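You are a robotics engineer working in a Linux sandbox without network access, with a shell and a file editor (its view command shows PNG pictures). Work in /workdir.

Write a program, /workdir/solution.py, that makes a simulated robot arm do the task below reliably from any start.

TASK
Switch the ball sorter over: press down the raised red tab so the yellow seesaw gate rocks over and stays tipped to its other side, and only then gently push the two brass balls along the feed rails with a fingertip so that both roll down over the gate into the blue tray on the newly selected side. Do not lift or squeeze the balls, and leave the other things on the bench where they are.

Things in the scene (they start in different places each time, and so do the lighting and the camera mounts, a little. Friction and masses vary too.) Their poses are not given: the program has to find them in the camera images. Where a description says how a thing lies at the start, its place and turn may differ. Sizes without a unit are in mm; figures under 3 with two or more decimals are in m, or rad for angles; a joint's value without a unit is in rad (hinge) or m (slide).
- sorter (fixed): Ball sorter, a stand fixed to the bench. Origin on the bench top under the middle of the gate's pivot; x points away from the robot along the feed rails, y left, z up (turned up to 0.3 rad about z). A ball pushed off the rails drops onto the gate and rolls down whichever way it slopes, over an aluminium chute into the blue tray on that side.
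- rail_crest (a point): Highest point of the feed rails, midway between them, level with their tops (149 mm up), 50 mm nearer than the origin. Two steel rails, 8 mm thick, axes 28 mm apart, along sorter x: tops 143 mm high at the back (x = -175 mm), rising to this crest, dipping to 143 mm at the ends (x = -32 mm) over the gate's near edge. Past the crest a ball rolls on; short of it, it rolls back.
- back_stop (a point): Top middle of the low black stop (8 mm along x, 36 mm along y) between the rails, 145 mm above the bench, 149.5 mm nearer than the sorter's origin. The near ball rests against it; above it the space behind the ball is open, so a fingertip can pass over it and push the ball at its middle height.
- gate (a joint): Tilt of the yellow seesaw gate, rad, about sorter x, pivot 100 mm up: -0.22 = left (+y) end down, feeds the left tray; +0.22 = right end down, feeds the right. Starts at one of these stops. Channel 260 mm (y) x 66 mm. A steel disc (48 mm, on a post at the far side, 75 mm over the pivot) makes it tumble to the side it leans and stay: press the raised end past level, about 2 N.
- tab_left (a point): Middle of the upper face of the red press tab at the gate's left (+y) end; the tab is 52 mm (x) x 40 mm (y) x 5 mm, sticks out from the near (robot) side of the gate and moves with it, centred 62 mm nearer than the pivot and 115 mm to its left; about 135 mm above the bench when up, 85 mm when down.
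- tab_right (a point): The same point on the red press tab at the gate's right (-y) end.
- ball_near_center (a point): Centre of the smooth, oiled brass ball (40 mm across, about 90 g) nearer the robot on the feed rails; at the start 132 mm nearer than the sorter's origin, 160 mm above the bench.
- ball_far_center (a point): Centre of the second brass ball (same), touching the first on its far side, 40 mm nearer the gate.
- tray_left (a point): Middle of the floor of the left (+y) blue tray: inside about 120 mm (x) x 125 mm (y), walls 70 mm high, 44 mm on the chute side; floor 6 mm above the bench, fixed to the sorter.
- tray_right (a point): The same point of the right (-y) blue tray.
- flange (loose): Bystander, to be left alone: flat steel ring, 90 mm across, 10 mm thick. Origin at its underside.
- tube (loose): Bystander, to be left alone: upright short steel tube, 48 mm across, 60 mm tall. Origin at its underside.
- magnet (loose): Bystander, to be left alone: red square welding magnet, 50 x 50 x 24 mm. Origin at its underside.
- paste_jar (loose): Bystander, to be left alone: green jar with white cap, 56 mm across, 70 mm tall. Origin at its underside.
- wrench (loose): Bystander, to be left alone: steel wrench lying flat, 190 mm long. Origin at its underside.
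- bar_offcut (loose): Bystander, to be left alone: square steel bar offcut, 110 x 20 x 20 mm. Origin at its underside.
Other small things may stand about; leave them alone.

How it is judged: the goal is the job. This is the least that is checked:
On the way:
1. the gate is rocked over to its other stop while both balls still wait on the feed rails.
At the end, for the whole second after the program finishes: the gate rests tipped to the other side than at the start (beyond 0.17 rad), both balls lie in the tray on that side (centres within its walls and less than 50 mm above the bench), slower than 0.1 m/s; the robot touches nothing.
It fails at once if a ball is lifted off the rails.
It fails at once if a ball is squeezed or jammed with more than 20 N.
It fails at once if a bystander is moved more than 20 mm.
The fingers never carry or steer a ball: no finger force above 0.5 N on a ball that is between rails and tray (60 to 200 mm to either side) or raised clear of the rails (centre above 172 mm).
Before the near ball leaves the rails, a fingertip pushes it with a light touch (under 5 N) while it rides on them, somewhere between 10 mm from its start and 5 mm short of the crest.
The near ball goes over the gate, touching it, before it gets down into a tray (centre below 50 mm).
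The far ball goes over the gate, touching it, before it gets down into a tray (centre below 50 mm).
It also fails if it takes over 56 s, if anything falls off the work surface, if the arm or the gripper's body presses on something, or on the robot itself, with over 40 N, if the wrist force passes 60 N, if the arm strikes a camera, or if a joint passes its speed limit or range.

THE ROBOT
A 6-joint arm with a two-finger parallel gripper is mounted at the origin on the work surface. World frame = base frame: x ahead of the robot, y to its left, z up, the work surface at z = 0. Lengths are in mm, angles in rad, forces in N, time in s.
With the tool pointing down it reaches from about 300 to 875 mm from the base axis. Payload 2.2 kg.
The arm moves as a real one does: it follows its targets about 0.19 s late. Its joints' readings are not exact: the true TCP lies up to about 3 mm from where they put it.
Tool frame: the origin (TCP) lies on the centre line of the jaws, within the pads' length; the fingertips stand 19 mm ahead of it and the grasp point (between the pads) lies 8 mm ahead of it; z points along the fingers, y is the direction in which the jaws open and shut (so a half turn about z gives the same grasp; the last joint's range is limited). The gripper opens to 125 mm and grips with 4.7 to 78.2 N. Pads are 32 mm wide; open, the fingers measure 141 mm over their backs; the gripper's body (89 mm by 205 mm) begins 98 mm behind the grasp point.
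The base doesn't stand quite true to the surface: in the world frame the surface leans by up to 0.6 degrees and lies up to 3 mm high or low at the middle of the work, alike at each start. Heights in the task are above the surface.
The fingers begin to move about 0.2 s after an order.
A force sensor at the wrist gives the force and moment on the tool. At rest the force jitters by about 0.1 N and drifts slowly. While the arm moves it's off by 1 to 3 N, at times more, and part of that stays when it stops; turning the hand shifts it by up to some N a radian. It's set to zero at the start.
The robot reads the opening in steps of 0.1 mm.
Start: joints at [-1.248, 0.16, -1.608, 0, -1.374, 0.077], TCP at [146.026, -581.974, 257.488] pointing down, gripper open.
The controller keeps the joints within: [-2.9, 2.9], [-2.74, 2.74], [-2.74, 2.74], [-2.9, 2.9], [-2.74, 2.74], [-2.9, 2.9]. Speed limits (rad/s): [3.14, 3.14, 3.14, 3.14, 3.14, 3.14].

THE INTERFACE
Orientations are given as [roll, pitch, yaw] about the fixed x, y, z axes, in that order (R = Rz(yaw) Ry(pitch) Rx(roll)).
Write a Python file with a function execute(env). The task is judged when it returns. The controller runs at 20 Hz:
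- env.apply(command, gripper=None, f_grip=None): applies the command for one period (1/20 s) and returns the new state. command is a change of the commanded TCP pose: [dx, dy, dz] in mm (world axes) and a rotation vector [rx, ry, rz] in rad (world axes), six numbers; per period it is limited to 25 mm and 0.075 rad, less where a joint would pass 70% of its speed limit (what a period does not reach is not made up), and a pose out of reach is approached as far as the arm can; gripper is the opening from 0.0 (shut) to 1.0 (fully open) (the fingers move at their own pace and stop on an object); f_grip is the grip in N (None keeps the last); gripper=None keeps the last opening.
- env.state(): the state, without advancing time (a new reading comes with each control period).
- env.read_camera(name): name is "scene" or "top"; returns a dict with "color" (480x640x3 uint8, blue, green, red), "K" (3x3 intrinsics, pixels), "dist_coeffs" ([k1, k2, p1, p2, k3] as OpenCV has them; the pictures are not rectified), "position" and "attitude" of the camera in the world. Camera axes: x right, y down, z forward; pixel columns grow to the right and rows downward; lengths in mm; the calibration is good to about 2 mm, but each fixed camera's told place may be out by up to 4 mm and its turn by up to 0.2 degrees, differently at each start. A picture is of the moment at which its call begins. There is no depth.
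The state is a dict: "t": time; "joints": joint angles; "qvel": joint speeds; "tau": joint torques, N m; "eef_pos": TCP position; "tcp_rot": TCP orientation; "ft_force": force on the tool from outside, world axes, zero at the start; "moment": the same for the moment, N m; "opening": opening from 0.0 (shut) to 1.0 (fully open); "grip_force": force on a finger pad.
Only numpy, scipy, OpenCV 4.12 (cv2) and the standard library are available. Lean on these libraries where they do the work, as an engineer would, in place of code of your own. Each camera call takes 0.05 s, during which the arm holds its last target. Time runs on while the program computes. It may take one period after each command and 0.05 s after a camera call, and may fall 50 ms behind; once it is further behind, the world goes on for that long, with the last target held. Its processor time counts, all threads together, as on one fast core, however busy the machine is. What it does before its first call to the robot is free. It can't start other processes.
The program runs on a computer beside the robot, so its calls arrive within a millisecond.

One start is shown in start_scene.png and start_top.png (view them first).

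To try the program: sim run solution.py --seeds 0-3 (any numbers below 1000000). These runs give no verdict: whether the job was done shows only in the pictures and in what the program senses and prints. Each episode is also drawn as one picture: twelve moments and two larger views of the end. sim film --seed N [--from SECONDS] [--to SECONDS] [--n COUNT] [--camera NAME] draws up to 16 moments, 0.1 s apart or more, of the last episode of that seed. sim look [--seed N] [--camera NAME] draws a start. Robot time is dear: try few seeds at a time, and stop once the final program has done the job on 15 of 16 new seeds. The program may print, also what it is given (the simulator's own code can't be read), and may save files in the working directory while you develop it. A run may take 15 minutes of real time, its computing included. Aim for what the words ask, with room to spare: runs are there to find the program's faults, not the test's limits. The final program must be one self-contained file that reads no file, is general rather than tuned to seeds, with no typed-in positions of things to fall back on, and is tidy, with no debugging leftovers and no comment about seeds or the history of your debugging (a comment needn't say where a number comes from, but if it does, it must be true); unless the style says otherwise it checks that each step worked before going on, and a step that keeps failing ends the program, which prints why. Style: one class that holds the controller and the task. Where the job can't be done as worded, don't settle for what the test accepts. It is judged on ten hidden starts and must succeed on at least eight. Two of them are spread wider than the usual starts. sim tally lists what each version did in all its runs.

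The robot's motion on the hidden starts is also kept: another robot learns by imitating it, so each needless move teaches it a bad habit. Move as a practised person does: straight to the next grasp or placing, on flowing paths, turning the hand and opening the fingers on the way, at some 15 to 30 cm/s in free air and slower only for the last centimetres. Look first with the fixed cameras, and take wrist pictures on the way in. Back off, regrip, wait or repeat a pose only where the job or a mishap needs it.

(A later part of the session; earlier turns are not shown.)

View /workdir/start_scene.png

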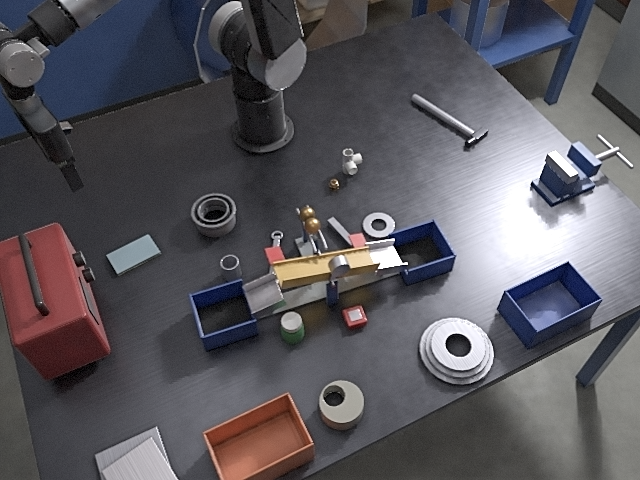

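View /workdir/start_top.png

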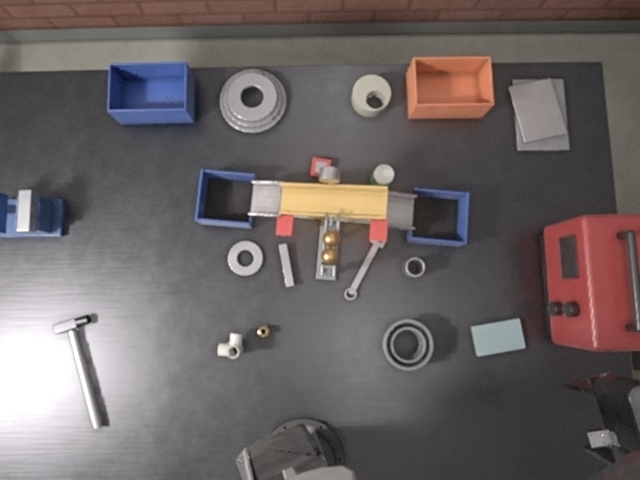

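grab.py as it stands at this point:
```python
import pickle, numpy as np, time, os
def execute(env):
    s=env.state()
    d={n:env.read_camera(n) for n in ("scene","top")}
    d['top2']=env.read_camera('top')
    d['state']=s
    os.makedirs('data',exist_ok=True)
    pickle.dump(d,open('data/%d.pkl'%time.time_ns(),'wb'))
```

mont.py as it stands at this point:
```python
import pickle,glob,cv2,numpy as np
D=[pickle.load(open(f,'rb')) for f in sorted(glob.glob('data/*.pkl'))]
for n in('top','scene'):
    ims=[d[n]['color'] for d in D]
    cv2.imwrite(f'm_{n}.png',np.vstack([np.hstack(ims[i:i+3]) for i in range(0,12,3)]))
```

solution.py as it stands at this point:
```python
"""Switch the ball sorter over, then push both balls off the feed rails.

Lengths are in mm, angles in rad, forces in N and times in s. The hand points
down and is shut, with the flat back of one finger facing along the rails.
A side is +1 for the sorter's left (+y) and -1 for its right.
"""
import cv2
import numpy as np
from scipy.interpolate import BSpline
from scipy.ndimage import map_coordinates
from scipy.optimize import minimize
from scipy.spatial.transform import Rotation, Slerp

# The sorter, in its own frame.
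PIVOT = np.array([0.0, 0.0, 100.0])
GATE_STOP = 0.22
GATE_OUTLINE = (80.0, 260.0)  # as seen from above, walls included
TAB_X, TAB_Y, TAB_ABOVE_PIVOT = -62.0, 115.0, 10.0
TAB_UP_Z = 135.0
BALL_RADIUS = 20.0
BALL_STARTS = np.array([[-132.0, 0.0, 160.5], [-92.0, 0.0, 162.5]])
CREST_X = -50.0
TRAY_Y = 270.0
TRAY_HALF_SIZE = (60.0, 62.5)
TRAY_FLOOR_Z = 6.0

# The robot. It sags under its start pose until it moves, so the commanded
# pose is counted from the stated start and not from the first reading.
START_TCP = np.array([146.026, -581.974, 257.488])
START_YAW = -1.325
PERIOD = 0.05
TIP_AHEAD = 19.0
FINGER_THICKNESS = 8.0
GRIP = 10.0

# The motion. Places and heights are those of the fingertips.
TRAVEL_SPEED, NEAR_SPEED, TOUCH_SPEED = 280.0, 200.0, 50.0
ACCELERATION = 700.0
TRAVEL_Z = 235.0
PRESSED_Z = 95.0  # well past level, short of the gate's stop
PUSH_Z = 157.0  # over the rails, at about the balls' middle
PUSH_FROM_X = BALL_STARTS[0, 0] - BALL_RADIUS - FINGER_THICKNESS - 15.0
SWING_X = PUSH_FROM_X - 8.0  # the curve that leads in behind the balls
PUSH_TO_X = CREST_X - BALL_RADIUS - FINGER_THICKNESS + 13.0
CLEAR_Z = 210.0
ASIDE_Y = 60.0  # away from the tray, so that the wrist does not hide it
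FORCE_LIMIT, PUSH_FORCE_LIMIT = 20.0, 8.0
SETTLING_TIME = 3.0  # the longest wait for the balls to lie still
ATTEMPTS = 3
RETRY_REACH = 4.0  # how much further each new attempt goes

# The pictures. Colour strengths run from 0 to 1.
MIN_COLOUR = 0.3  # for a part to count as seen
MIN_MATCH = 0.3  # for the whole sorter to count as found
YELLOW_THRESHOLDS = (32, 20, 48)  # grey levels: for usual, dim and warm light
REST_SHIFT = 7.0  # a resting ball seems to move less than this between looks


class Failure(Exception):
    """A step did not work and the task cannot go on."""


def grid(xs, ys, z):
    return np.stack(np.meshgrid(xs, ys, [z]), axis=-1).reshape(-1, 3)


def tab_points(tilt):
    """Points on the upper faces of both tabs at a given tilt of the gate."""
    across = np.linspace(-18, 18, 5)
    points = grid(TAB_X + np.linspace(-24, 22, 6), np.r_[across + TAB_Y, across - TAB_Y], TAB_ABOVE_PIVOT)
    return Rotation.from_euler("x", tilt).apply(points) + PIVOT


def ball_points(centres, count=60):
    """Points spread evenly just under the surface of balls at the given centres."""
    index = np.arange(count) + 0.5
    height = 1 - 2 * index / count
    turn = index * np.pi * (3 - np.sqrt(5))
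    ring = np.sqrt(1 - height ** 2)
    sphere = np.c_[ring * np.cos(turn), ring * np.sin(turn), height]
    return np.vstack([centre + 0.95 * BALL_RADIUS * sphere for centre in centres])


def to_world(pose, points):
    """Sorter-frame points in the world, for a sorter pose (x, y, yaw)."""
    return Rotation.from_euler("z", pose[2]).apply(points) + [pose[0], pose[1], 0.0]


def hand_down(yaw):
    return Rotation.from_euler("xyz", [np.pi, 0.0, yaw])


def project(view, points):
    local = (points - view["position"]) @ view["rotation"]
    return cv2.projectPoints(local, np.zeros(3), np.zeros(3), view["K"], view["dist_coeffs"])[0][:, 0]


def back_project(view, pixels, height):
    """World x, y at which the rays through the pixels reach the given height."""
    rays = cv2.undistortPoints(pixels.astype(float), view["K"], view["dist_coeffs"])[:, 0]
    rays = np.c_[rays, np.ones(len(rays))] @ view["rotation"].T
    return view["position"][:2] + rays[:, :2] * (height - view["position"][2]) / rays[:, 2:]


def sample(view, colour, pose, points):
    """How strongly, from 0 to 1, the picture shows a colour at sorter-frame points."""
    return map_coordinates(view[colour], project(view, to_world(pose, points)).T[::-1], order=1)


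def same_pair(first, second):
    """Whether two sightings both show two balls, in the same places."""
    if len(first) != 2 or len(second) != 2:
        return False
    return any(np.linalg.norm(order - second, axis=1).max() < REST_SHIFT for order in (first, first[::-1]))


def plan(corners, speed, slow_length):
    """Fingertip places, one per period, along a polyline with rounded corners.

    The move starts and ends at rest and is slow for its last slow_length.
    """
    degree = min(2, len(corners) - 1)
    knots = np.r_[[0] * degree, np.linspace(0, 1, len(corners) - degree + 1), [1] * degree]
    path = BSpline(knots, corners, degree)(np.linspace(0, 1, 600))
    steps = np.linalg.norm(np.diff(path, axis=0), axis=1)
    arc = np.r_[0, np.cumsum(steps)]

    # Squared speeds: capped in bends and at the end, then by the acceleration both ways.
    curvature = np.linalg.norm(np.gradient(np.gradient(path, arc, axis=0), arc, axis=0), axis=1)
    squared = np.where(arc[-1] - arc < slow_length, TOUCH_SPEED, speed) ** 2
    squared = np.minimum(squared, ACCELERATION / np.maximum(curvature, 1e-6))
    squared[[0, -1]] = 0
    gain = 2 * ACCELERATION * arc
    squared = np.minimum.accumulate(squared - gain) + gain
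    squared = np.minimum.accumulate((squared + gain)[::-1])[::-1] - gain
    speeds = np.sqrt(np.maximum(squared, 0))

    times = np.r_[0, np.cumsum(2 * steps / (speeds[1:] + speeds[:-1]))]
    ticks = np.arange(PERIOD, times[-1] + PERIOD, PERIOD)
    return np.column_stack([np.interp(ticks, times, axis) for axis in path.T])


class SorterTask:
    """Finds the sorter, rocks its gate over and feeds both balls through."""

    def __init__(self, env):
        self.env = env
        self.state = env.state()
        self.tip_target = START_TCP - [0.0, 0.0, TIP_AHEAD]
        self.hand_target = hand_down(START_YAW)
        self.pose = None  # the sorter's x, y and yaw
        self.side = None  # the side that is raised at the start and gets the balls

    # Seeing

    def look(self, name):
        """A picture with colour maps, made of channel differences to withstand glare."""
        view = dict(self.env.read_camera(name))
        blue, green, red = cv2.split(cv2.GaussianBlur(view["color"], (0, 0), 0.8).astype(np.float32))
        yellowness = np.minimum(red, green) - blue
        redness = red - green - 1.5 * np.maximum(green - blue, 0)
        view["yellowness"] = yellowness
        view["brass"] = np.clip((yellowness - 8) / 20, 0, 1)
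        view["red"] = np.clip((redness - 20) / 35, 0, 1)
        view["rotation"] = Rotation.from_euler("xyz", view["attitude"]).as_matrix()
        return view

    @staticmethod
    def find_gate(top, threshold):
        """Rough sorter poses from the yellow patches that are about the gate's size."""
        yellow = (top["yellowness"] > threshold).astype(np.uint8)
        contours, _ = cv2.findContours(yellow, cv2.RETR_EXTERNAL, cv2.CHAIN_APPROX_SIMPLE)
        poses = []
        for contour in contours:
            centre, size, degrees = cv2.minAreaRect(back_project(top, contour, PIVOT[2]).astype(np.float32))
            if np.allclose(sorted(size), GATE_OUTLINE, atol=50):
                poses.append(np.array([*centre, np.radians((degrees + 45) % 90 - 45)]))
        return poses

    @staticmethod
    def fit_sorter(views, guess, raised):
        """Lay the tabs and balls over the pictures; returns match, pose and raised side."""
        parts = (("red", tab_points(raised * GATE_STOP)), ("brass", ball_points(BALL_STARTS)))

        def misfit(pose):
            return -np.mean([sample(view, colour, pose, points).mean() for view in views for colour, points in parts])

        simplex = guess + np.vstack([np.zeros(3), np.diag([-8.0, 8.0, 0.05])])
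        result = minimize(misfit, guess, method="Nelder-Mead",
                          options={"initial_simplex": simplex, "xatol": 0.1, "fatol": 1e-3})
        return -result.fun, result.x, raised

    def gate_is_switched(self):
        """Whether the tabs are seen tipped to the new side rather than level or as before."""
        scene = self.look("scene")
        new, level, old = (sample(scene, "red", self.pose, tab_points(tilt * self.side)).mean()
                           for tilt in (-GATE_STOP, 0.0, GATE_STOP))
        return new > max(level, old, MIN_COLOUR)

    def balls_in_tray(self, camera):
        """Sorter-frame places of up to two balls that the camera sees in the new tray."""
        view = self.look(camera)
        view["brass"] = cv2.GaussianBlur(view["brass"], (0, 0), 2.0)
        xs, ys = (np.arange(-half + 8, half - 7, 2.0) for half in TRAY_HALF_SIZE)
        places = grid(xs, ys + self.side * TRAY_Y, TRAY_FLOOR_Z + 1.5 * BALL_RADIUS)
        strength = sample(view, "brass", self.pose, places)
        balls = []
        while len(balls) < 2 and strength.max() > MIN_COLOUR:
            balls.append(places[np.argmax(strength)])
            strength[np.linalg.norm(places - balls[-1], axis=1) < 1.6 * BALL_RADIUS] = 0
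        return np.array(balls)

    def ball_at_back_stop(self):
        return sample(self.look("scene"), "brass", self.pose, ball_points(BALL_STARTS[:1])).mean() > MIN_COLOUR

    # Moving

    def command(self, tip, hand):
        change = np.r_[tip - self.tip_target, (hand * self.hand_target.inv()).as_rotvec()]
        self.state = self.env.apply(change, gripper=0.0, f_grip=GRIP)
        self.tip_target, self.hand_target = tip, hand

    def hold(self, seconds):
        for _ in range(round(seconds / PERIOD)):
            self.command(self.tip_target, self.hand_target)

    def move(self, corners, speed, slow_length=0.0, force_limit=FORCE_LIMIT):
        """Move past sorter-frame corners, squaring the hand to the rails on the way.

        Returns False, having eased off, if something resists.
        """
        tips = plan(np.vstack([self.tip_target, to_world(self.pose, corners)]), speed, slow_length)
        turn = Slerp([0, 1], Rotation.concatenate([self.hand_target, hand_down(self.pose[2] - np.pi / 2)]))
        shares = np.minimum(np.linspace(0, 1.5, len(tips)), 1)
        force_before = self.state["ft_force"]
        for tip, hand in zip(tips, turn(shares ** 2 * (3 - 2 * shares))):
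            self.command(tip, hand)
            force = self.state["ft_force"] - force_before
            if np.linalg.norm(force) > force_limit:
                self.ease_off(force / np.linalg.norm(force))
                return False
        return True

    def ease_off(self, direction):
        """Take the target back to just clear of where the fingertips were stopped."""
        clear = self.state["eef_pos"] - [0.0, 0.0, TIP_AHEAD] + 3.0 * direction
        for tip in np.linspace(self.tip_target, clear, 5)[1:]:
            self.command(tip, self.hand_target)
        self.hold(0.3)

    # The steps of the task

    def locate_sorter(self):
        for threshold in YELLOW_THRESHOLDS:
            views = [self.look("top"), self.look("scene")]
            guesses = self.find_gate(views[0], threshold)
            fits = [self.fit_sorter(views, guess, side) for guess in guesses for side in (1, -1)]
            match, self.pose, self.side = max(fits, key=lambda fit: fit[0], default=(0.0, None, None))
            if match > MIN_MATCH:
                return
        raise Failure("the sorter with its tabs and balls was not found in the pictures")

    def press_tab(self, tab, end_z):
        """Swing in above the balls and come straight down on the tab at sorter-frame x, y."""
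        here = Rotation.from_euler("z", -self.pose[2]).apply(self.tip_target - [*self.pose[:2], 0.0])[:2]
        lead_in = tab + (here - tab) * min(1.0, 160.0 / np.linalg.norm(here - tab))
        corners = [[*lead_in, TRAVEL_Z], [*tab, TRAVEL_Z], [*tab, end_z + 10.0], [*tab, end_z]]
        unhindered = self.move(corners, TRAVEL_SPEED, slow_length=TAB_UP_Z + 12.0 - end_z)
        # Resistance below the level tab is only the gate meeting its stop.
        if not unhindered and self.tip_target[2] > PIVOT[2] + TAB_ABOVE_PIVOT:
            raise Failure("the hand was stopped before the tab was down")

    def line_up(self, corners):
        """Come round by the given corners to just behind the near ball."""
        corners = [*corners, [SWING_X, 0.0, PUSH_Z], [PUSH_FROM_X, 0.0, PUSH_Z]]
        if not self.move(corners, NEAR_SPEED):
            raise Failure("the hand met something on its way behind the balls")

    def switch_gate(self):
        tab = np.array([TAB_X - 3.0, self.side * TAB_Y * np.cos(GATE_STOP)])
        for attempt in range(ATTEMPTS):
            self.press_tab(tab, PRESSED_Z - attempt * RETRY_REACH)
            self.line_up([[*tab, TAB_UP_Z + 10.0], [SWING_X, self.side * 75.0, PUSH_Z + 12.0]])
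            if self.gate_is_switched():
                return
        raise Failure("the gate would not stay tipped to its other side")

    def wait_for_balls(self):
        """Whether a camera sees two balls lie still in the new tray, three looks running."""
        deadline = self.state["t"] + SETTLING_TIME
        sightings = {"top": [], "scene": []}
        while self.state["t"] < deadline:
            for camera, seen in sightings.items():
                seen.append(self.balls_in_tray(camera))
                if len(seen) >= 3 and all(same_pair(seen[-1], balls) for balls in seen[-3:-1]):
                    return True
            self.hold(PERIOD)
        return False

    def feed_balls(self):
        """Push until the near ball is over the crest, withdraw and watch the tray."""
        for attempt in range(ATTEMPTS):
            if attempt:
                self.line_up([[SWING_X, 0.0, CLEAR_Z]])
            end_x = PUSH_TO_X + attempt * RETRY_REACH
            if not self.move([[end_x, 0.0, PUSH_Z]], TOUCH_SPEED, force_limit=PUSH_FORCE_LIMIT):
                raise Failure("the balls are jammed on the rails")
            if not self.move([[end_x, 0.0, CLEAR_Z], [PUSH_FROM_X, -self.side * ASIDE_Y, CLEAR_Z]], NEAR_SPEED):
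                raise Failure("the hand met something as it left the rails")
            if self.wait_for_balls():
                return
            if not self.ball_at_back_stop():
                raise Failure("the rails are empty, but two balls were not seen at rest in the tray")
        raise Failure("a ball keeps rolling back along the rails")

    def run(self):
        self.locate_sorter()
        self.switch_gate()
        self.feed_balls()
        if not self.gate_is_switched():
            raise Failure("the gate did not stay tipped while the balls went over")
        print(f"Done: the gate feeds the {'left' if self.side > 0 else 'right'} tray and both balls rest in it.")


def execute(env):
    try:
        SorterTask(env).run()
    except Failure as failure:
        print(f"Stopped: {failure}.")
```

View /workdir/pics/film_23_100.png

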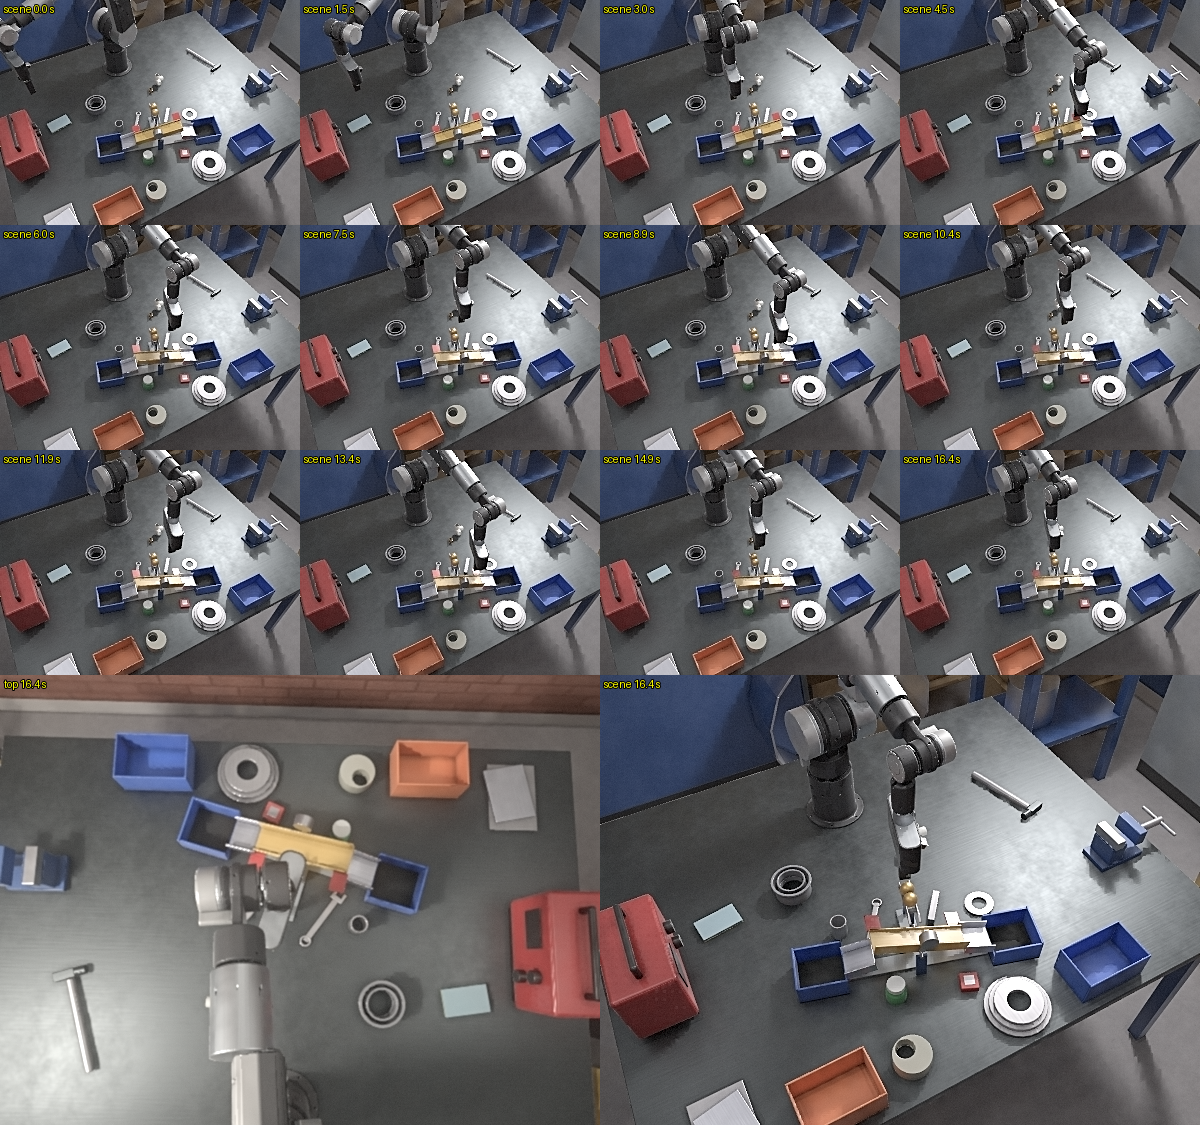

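```bash
cd /workdir; sed 's/^ATTEMPTS = 3/ATTEMPTS = 1/' solution.py | cat - wrap.txt > dev.py; sim run dev.py --seeds 100 | tail -4; sim run grab.py --seeds 200-235 | tail -1
cat > mont.py <<'E'
import pickle,glob,cv2,numpy as np
D=[pickle.load(open(f,'rb')) for f in sorted(glob.glob('data/*.pkl'))][12:]
for n,sl in(('top',np.s_[130:330,160:480]),('scene',np.s_[150:350,190:510])):
    ims=[d[n]['color'][sl] for d in D]
    cv2.imwrite(f'm_{n}.png',np.vstack([np.hstack(ims[i:i+6]) for i in range(0,36,6)]))
d=pickle.load(open(sorted(glob.glob('logs/*'))[-1],'rb'))
cv2.imwrite('z.png',np.hstack([cv2.resize(v['color'][190:330,250:440],None,fx=4.5,fy=4.5,interpolation=cv2.INTER_CUBIC) for t,n,v in d['pics'] if n=='scene']))
E
python3 mont.py
```

View /workdir/z.png

View /workdir/m_top.png

View /workdir/m_scene.png

```text
    Stopped: the gate would not stay tipped to its other side.
    logs/1799215844744047513.pkl [ 6.78632055e+02 -4.48351969e+01 -2.81552479e-01] 1
seed 100 drawn, picture: /workdir/pics/film_24_100.png
1 run
36 run
```

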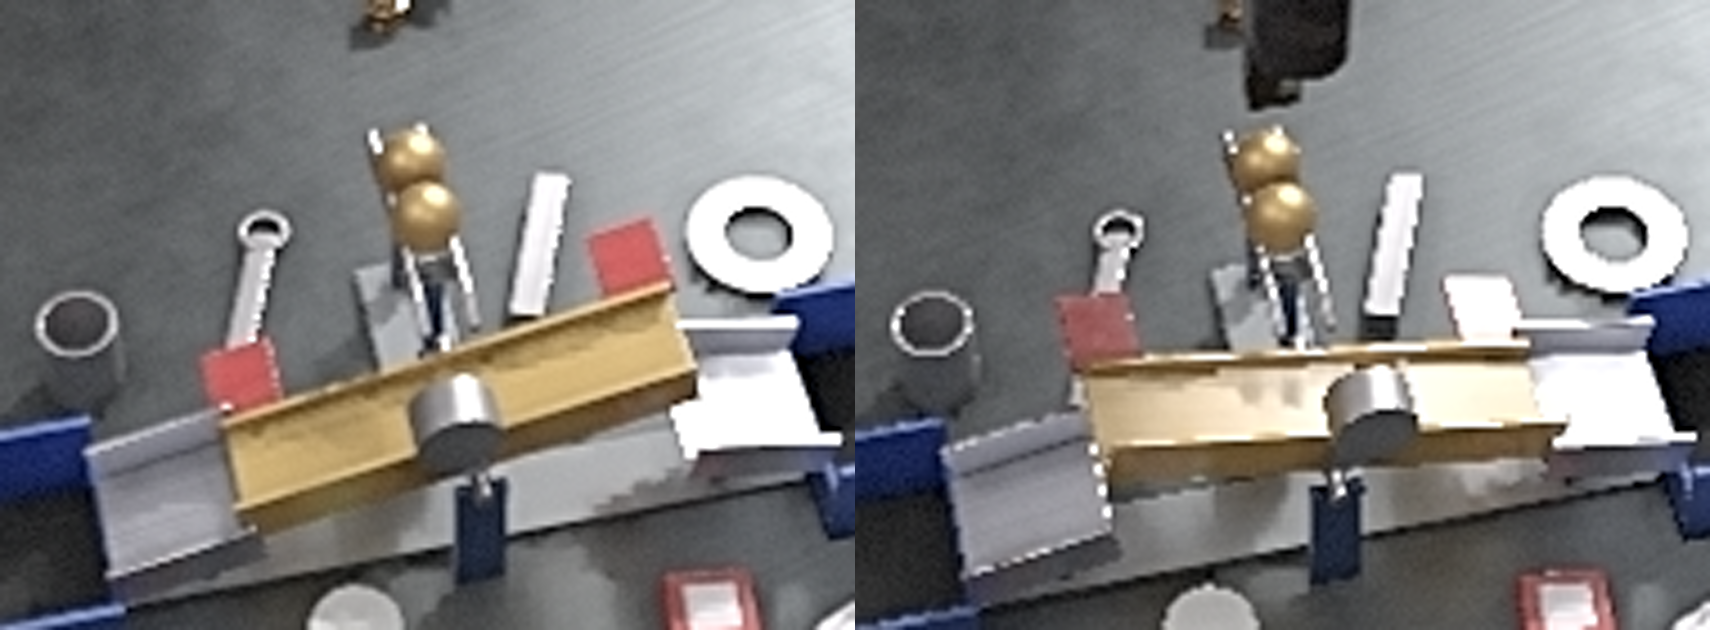

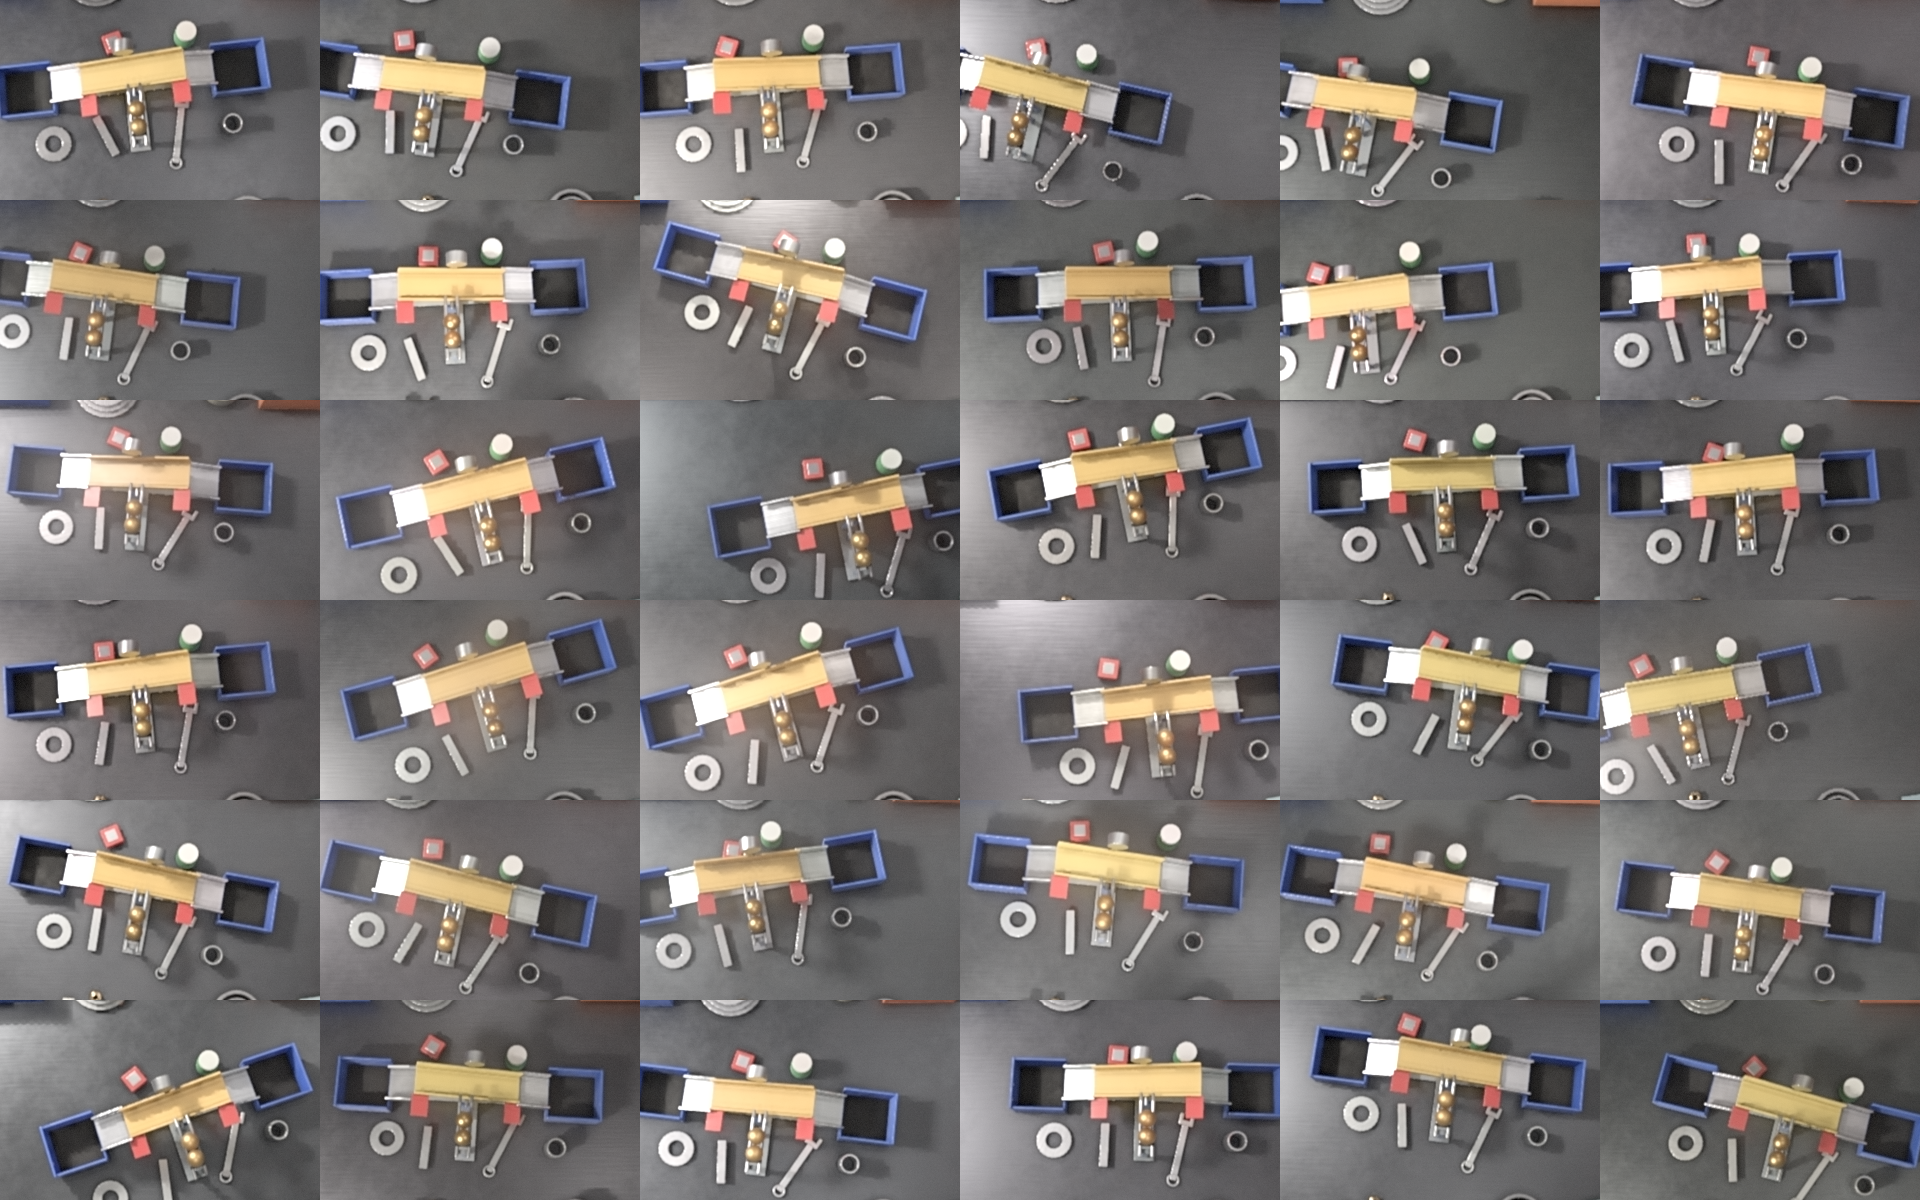

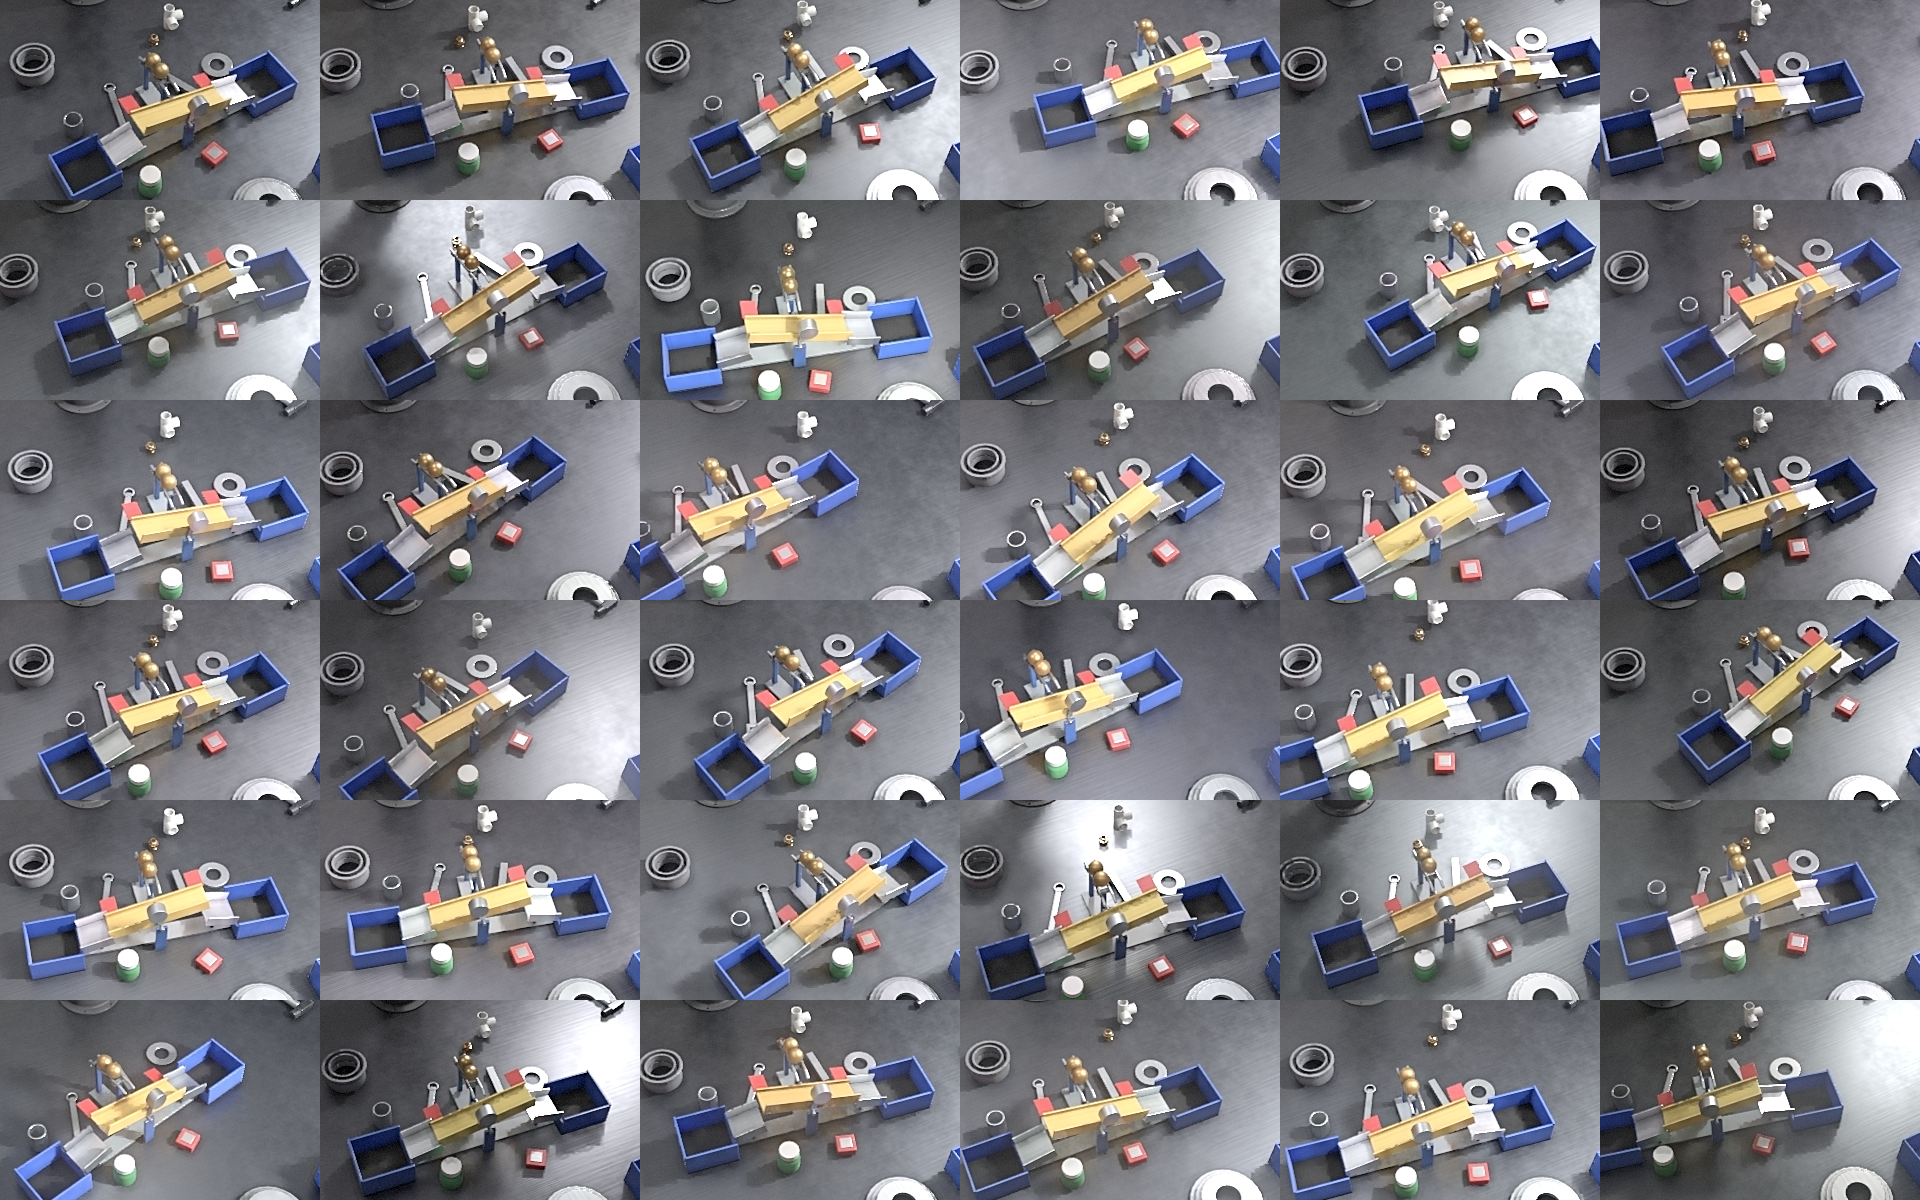

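```bash
cd /workdir; cat > ed.py <<'E'
s=open('solution.py').read()
def rep(a,b):
    global s
    assert s.count(a)==1,a
    s=s.replace(a,b)
def between(a,b,new):
    global s
    i=s.index(a); j=s.index(b,i); s=s[:i]+new+s[j:]
between("def tab_points","def ball_points",'''def gate_parts(tilt):
    """Colours and points of the tabs' faces and the channel's two ends at a given tilt."""
    across = TAB_Y + np.linspace(-18, 18, 5)
    tabs = grid(TAB_X + np.linspace(-24, 22, 6), np.r_[across, -across], TAB_ABOVE_PIVOT)
    along = np.linspace(70, 125, 5)
    channel = np.vstack([grid([-CHANNEL_HALF_WIDTH, CHANNEL_HALF_WIDTH], np.r_[along, -along], z)
                         for z in (4.0, 11.0, 18.0)])
    rock = Rotation.from_euler("x", tilt)
    return [("red", rock.apply(tabs) + PIVOT), ("yellow", rock.apply(channel) + PIVOT)]


''')
rep("TAB_X, TAB_Y, TAB","CHANNEL_HALF_WIDTH = 33.0\nTAB_X, TAB_Y, TAB")
s=s.replace('"brass"','"yellow"')
rep("def same_pair",'''def match(views, pose, parts):
    """How well, from 0 to 1, the pictures show the coloured parts where they should be."""
    return np.mean([sample(view, colour, pose, points).mean() for view in views for colour, points in parts])


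def same_pair''')
between('        """Lay the tabs',"        simplex =",'''        """Lay the gate and balls over the pictures; returns match, pose and raised side."""
        parts = gate_parts(raised * GATE_STOP) + [("yellow", ball_points(BALL_STARTS))]
''')
rep("minimize(misfit, guess","minimize(lambda pose: -match(views, pose, parts), guess")
between('        """Whether the tabs are seen',"    def balls_in_tray",'''        """Whether the gate is seen tipped to the new side rather than level or as before."""
        views = [self.look("scene")]
        new, level, old = (match(views, self.pose, gate_parts(tilt * self.side))
                           for tilt in (-GATE_STOP, 0.0, GATE_STOP))
        return new > max(level, old)

''')
rep('''        return sample(self.look("scene"), "yellow", self.pose, ball_points(BALL_STARTS[:1])).mean() > MIN_COLOUR''',
'''        return match([self.look("scene")], self.pose, [("yellow", ball_points(BALL_STARTS[:1]))]) > MIN_COLOUR''')
rep("match, self.pose, self.side = max","quality, self.pose, self.side = max")
rep("if match > MIN_MATCH","if quality > MIN_MATCH")
rep("# for a part to count as seen","# for a ball to count as seen")
rep('''made of channel differences to withstand glare."""''','''made of channel differences to withstand glare.

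        The gate and the brass balls both count as yellow.
        """''')
open('solution.py','w').write(s)
E
cp solution.py old_sol.py; python3 ed.py
cat > marg.py <<'E'
import pickle,glob,cv2,numpy as np
from solution import *
import old_sol
np.set_printoptions(precision=2,suppress=True,linewidth=200)
D=[pickle.load(open(f,'rb')) for f in sorted(glob.glob('data/*.pkl'))]
class E:
    def __init__(s,d): s.d=d
    def state(s): return None
    def read_camera(s,n): return s.d[n]
for i,d in enumerate(D):
    T=SorterTask(E(d)); T.locate_sorter(); O=old_sol.SorterTask(E(d)); O.locate_sorter()
    V=[T.look('top'),T.look('scene')]; g=T.find_gate(V[0],32)
    f=[T.fit_sorter(V,g[0],s)[0] for s in (T.side,-T.side)]
    m=np.array([match(V[1:],T.pose,gate_parts(k*T.side)) for k in(.22,0,-.22)])
    print(i,len(g),T.pose,T.side,O.side==T.side,'fit',np.array(f),'%.2f'%(f[0]-f[1]),'tilt',m,'%.2f'%(m[0]-m[1]),to_world(T.pose,BALL_STARTS[0])-to_world(O.pose,BALL_STARTS[0]))
for f in sorted(glob.glob('logs/*')):
    d=pickle.load(open(f,'rb')); v=[v for t,n,v in d['pics'] if n=='scene'][-1]
    T=SorterTask(E({'scene':v})); V=[T.look('scene')]
    print(f,np.array([[sample(V[0],c,d['pose'],p).mean() for c,p in gate_parts(k*d['side'])] for k in(-.22,0,.22)]).T.tolist().__repr__()[:0],np.array([[sample(V[0],c,d['pose'],p).mean() for c,p in gate_parts(k*d['side'])] for k in(-.22,0,.22)]).T.ravel())
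E
python3 marg.py
```

```text
0 1 [592.02  32.16   0.27] -1 True fit [0.86 0.65] 0.21 tilt [0.89 0.51 0.24] 0.38 [3.26 0.17 0.  ]
1 1 [608.56 -27.14  -0.3 ] 1 True fit [0.85 0.67] 0.18 tilt [0.78 0.52 0.31] 0.27 [-0.1  -0.39  0.  ]
2 1 [581.4  113.76  -0.13] -1 True fit [0.9  0.64] 0.27 tilt [0.89 0.5  0.24] 0.39 [0.25 0.21 0.  ]
3 1 [667.88 -64.15  -0.26] 1 True fit [0.84 0.66] 0.18 tilt [0.8  0.55 0.34] 0.24 [-0.11 -0.04  0.  ]
4 1 [646.1  -15.54   0.05] -1 True fit [0.87 0.64] 0.23 tilt [0.87 0.47 0.28] 0.40 [ 0.05 -0.09  0.  ]
5 1 [ 553.93 -138.73   -0.25] 1 True fit [0.85 0.67] 0.18 tilt [0.81 0.55 0.33] 0.25 [ 0.41 -0.58  0.  ]
6 1 [581.28  30.5   -0.08] 1 True fit [0.77 0.63] 0.14 tilt [0.68 0.5  0.31] 0.18 [ 0.03 -0.07  0.  ]
7 1 [616.23 110.87  -0.17] -1 True fit [0.84 0.6 ] 0.24 tilt [0.79 0.42 0.25] 0.37 [0.07 0.05 0.  ]
8 1 [598.88 105.61   0.17] 1 True fit [0.8  0.66] 0.14 tilt [0.73 0.55 0.33] 0.18 [ 1.47  0.04 -0.  ]
9 1 [ 584.77 -108.22    0.16] 1 True fit [0.86 0.65] 0.21 tilt [0.88 0.6  0.34] 0.28 [0.6  0.03 0.  ]
10 1 [649.59 -23.44  -0.2 ] 1 True fit [0.8  0.65] 0.16 tilt [0.77 0.54 0.33] 0.23 [-0.74 -2.89  0.  ]
11 1 [561.28 -45.85  -0.28] -1 True fit [0.88 0.68] 0.20 tilt [0.86 0.54 0.32] 0.32 [ 0.36 -0.46  0.  ]
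12 1 [636.26  17.66   0.12] -1 True fit [0.85 0.63] 0.22 tilt [0.85 0.47 0.26] 0.38 [ 0.06 -0.16  0.  ]
13 1 [612.21  77.08  -0.17] -1 True fit [0.8  0.62] 0.18 tilt [0.78 0.5  0.27] 0.28 [ 2.87 -1.16  0.  ]
14 1 [628.04  39.96   0.05] 1 True fit [0.92 0.72] 0.20 tilt [0.88 0.58 0.34] 0.30 [0.61 0.36 0.  ]
15 1 [590.53 147.93  -0.21] 1 True fit [0.86 0.65] 0.21 tilt [0.87 0.56 0.31] 0.31 [0.42 0.14 0.  ]
16 1 [589.   145.55  -0.17] -1 True fit [0.79 0.58] 0.21 tilt [0.69 0.34 0.19] 0.35 [0.24 0.29 0.  ]
17 1 [574.17 -63.67  -0.19] -1 True fit [0.87 0.68] 0.19 tilt [0.84 0.52 0.31] 0.32 [-0.62  0.38  0.  ]
18 1 [604.42  92.77  -0.11] 1 True fit [0.8  0.63] 0.17 tilt [0.75 0.51 0.33] 0.24 [ 0.79 -0.28 -0.  ]
19 1 [607.54  41.18   0.04] 1 True fit [0.82 0.66] 0.16 tilt [0.77 0.54 0.33] 0.23 [ 1.11  0.26 -0.  ]
20 1 [639.16 -45.45  -0.29] -1 True fit [0.81 0.66] 0.15 tilt [0.74 0.61 0.38] 0.13 [ 2.68 -3.76  0.  ]
21 1 [604.85 -23.82   0.02] 1 True fit [0.78 0.64] 0.15 tilt [0.73 0.5  0.31] 0.23 [ 2.08 -1.43  0.  ]
22 1 [572.02 153.08   0.07] -1 True fit [0.8  0.57] 0.23 tilt [0.78 0.4  0.18] 0.39 [-0.83 -0.11  0.  ]
23 1 [622.36  58.43   0.09] -1 True fit [0.87 0.63] 0.24 tilt [0.91 0.48 0.27] 0.43 [ 1.11 -0.24  0.  ]
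24 1 [661.34  21.35  -0.07] -1 True fit [0.12 0.12] 0.00 tilt [0.88 0.52 0.28] 0.35 [ 2.  -0.2  0. ]
25 1 [583.45 -44.22   0.25] -1 True fit [0.89 0.66] 0.23 tilt [0.91 0.46 0.25] 0.45 [ 0.32 -0.3   0.  ]
26 1 [ 543.64 -145.53    0.17] -1 True fit [0.89 0.66] 0.23 tilt [0.92 0.54 0.31] 0.38 [ 0.03 -0.    0.  ]
27 1 [653.74 -41.72   0.21] 1 True fit [0.88 0.68] 0.20 tilt [0.88 0.64 0.38] 0.23 [1.94 0.28 0.  ]
28 1 [618.67 -44.43   0.05] 1 True fit [0.89 0.69] 0.20 tilt [0.9  0.63 0.36] 0.27 [ 0.16 -0.11 -0.  ]
29 1 [623.94 -11.81   0.08] -1 True fit [0.87 0.63] 0.24 tilt [0.87 0.46 0.27] 0.41 [-0.22 -0.03 -0.  ]
30 1 [624.43   4.23   0.1 ] -1 True fit [0.89 0.64] 0.25 tilt [0.92 0.51 0.28] 0.41 [0.68 0.12 0.  ]
31 1 [613.76 -42.67   0.3 ] -1 True fit [0.78 0.58] 0.20 tilt [0.78 0.4  0.22] 0.38 [0.09 0.05 0.  ]
32 1 [602.13  25.85   0.24] -1 True fit [0.88 0.63] 0.25 tilt [0.91 0.51 0.23] 0.41 [1.5  1.01 0.  ]
33 1 [ 555.94 -151.62    0.11] -1 True fit [0.87 0.67] 0.21 tilt [0.89 0.5  0.27] 0.39 [ 3.84 -0.33 -0.  ]
34 1 [ 636.33 -122.17   -0.12] 1 True fit [0.9  0.67] 0.23 tilt [0.91 0.64 0.38] 0.27 [ 0.52 -0.15 -0.  ]
35 1 [568.16 122.47   0.22] 1 True fit [0.86 0.66] 0.20 tilt [0.88 0.56 0.31] 0.32 [ 0.22 -0.27 -0.  ]
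36 1 [613.18 -22.82  -0.17] 1 True fit [0.88 0.69] 0.19 tilt [0.89 0.61 0.35] 0.28 [ 1.2 -0.6  0. ]
37 1 [599.86  -5.21  -0.24] 1 True fit [0.89 0.68] 0.20 tilt [0.9  0.58 0.33] 0.32 [ 0.31 -0.13  0.  ]
38 1 [644.28  83.62   0.19] 1 True fit [0.81 0.63] 0.18 tilt [0.87 0.63 0.34] 0.24 [ 2.23 -0.62  0.  ]
39 1 [641.62 -33.69  -0.08] 1 True fit [0.83 0.66] 0.17 tilt [0.77 0.56 0.34] 0.22 [1.26 0.15 0.  ]
40 1 [607.89  18.06  -0.13] 1 True fit [0.77 0.63] 0.15 tilt [0.69 0.5  0.31] 0.19 [-0.25 -0.2  -0.  ]
41 1 [582.48 -19.31  -0.12] 1 True fit [0.84 0.68] 0.16 tilt [0.81 0.57 0.33] 0.24 [ 2.01 -1.02  0.  ]
42 1 [554.86 -67.6    0.3 ] -1 True fit [0.91 0.68] 0.23 tilt [0.92 0.52 0.24] 0.40 [ 0.14  0.05 -0.  ]
43 2 [623.03   3.04  -0.06] 1 True fit [0.8  0.62] 0.17 tilt [0.79 0.51 0.32] 0.27 [-0.63 -0.22  0.  ]
44 1 [586.26  34.85  -0.14] -1 True fit [0.88 0.65] 0.23 tilt [0.86 0.48 0.28] 0.38 [0.75 0.11 0.  ]
45 1 [620.39 -89.38  -0.03] -1 True fit [0.86 0.67] 0.19 tilt [0.86 0.53 0.33] 0.33 [ 1.28 -0.45  0.  ]
46 1 [652.41 -85.16  -0.13] 1 True fit [0.87 0.68] 0.19 tilt [0.88 0.58 0.36] 0.29 [ 0.5  -0.44 -0.  ]
47 1 [573.18 -96.24  -0.24] 1 True fit [0.76 0.62] 0.14 tilt [0.69 0.49 0.3 ] 0.19 [ 1.06 -1.01  0.  ]
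logs/1799215216697227895.pkl  [0.71 0.44 0.17 0.89 0.57 0.44]
logs/1799215463457704906.pkl  [0.75 0.58 0.2  0.88 0.75 0.59]
logs/1799215468962317858.pkl  [0.81 0.57 0.21 0.94 0.59 0.5 ]
logs/1799215469358046679.pkl  [0.79 0.49 0.22 0.86 0.55 0.44]
logs/1799215472704355342.pkl  [0.77 0.5  0.21 0.88 0.61 0.49]
logs/1799215707367718519.pkl  [0.76 0.49 0.11 1.   0.68 0.5 ]
logs/1799215844744047513.pkl  [0.28 0.22 0.1  0.73 0.41 0.34]
```

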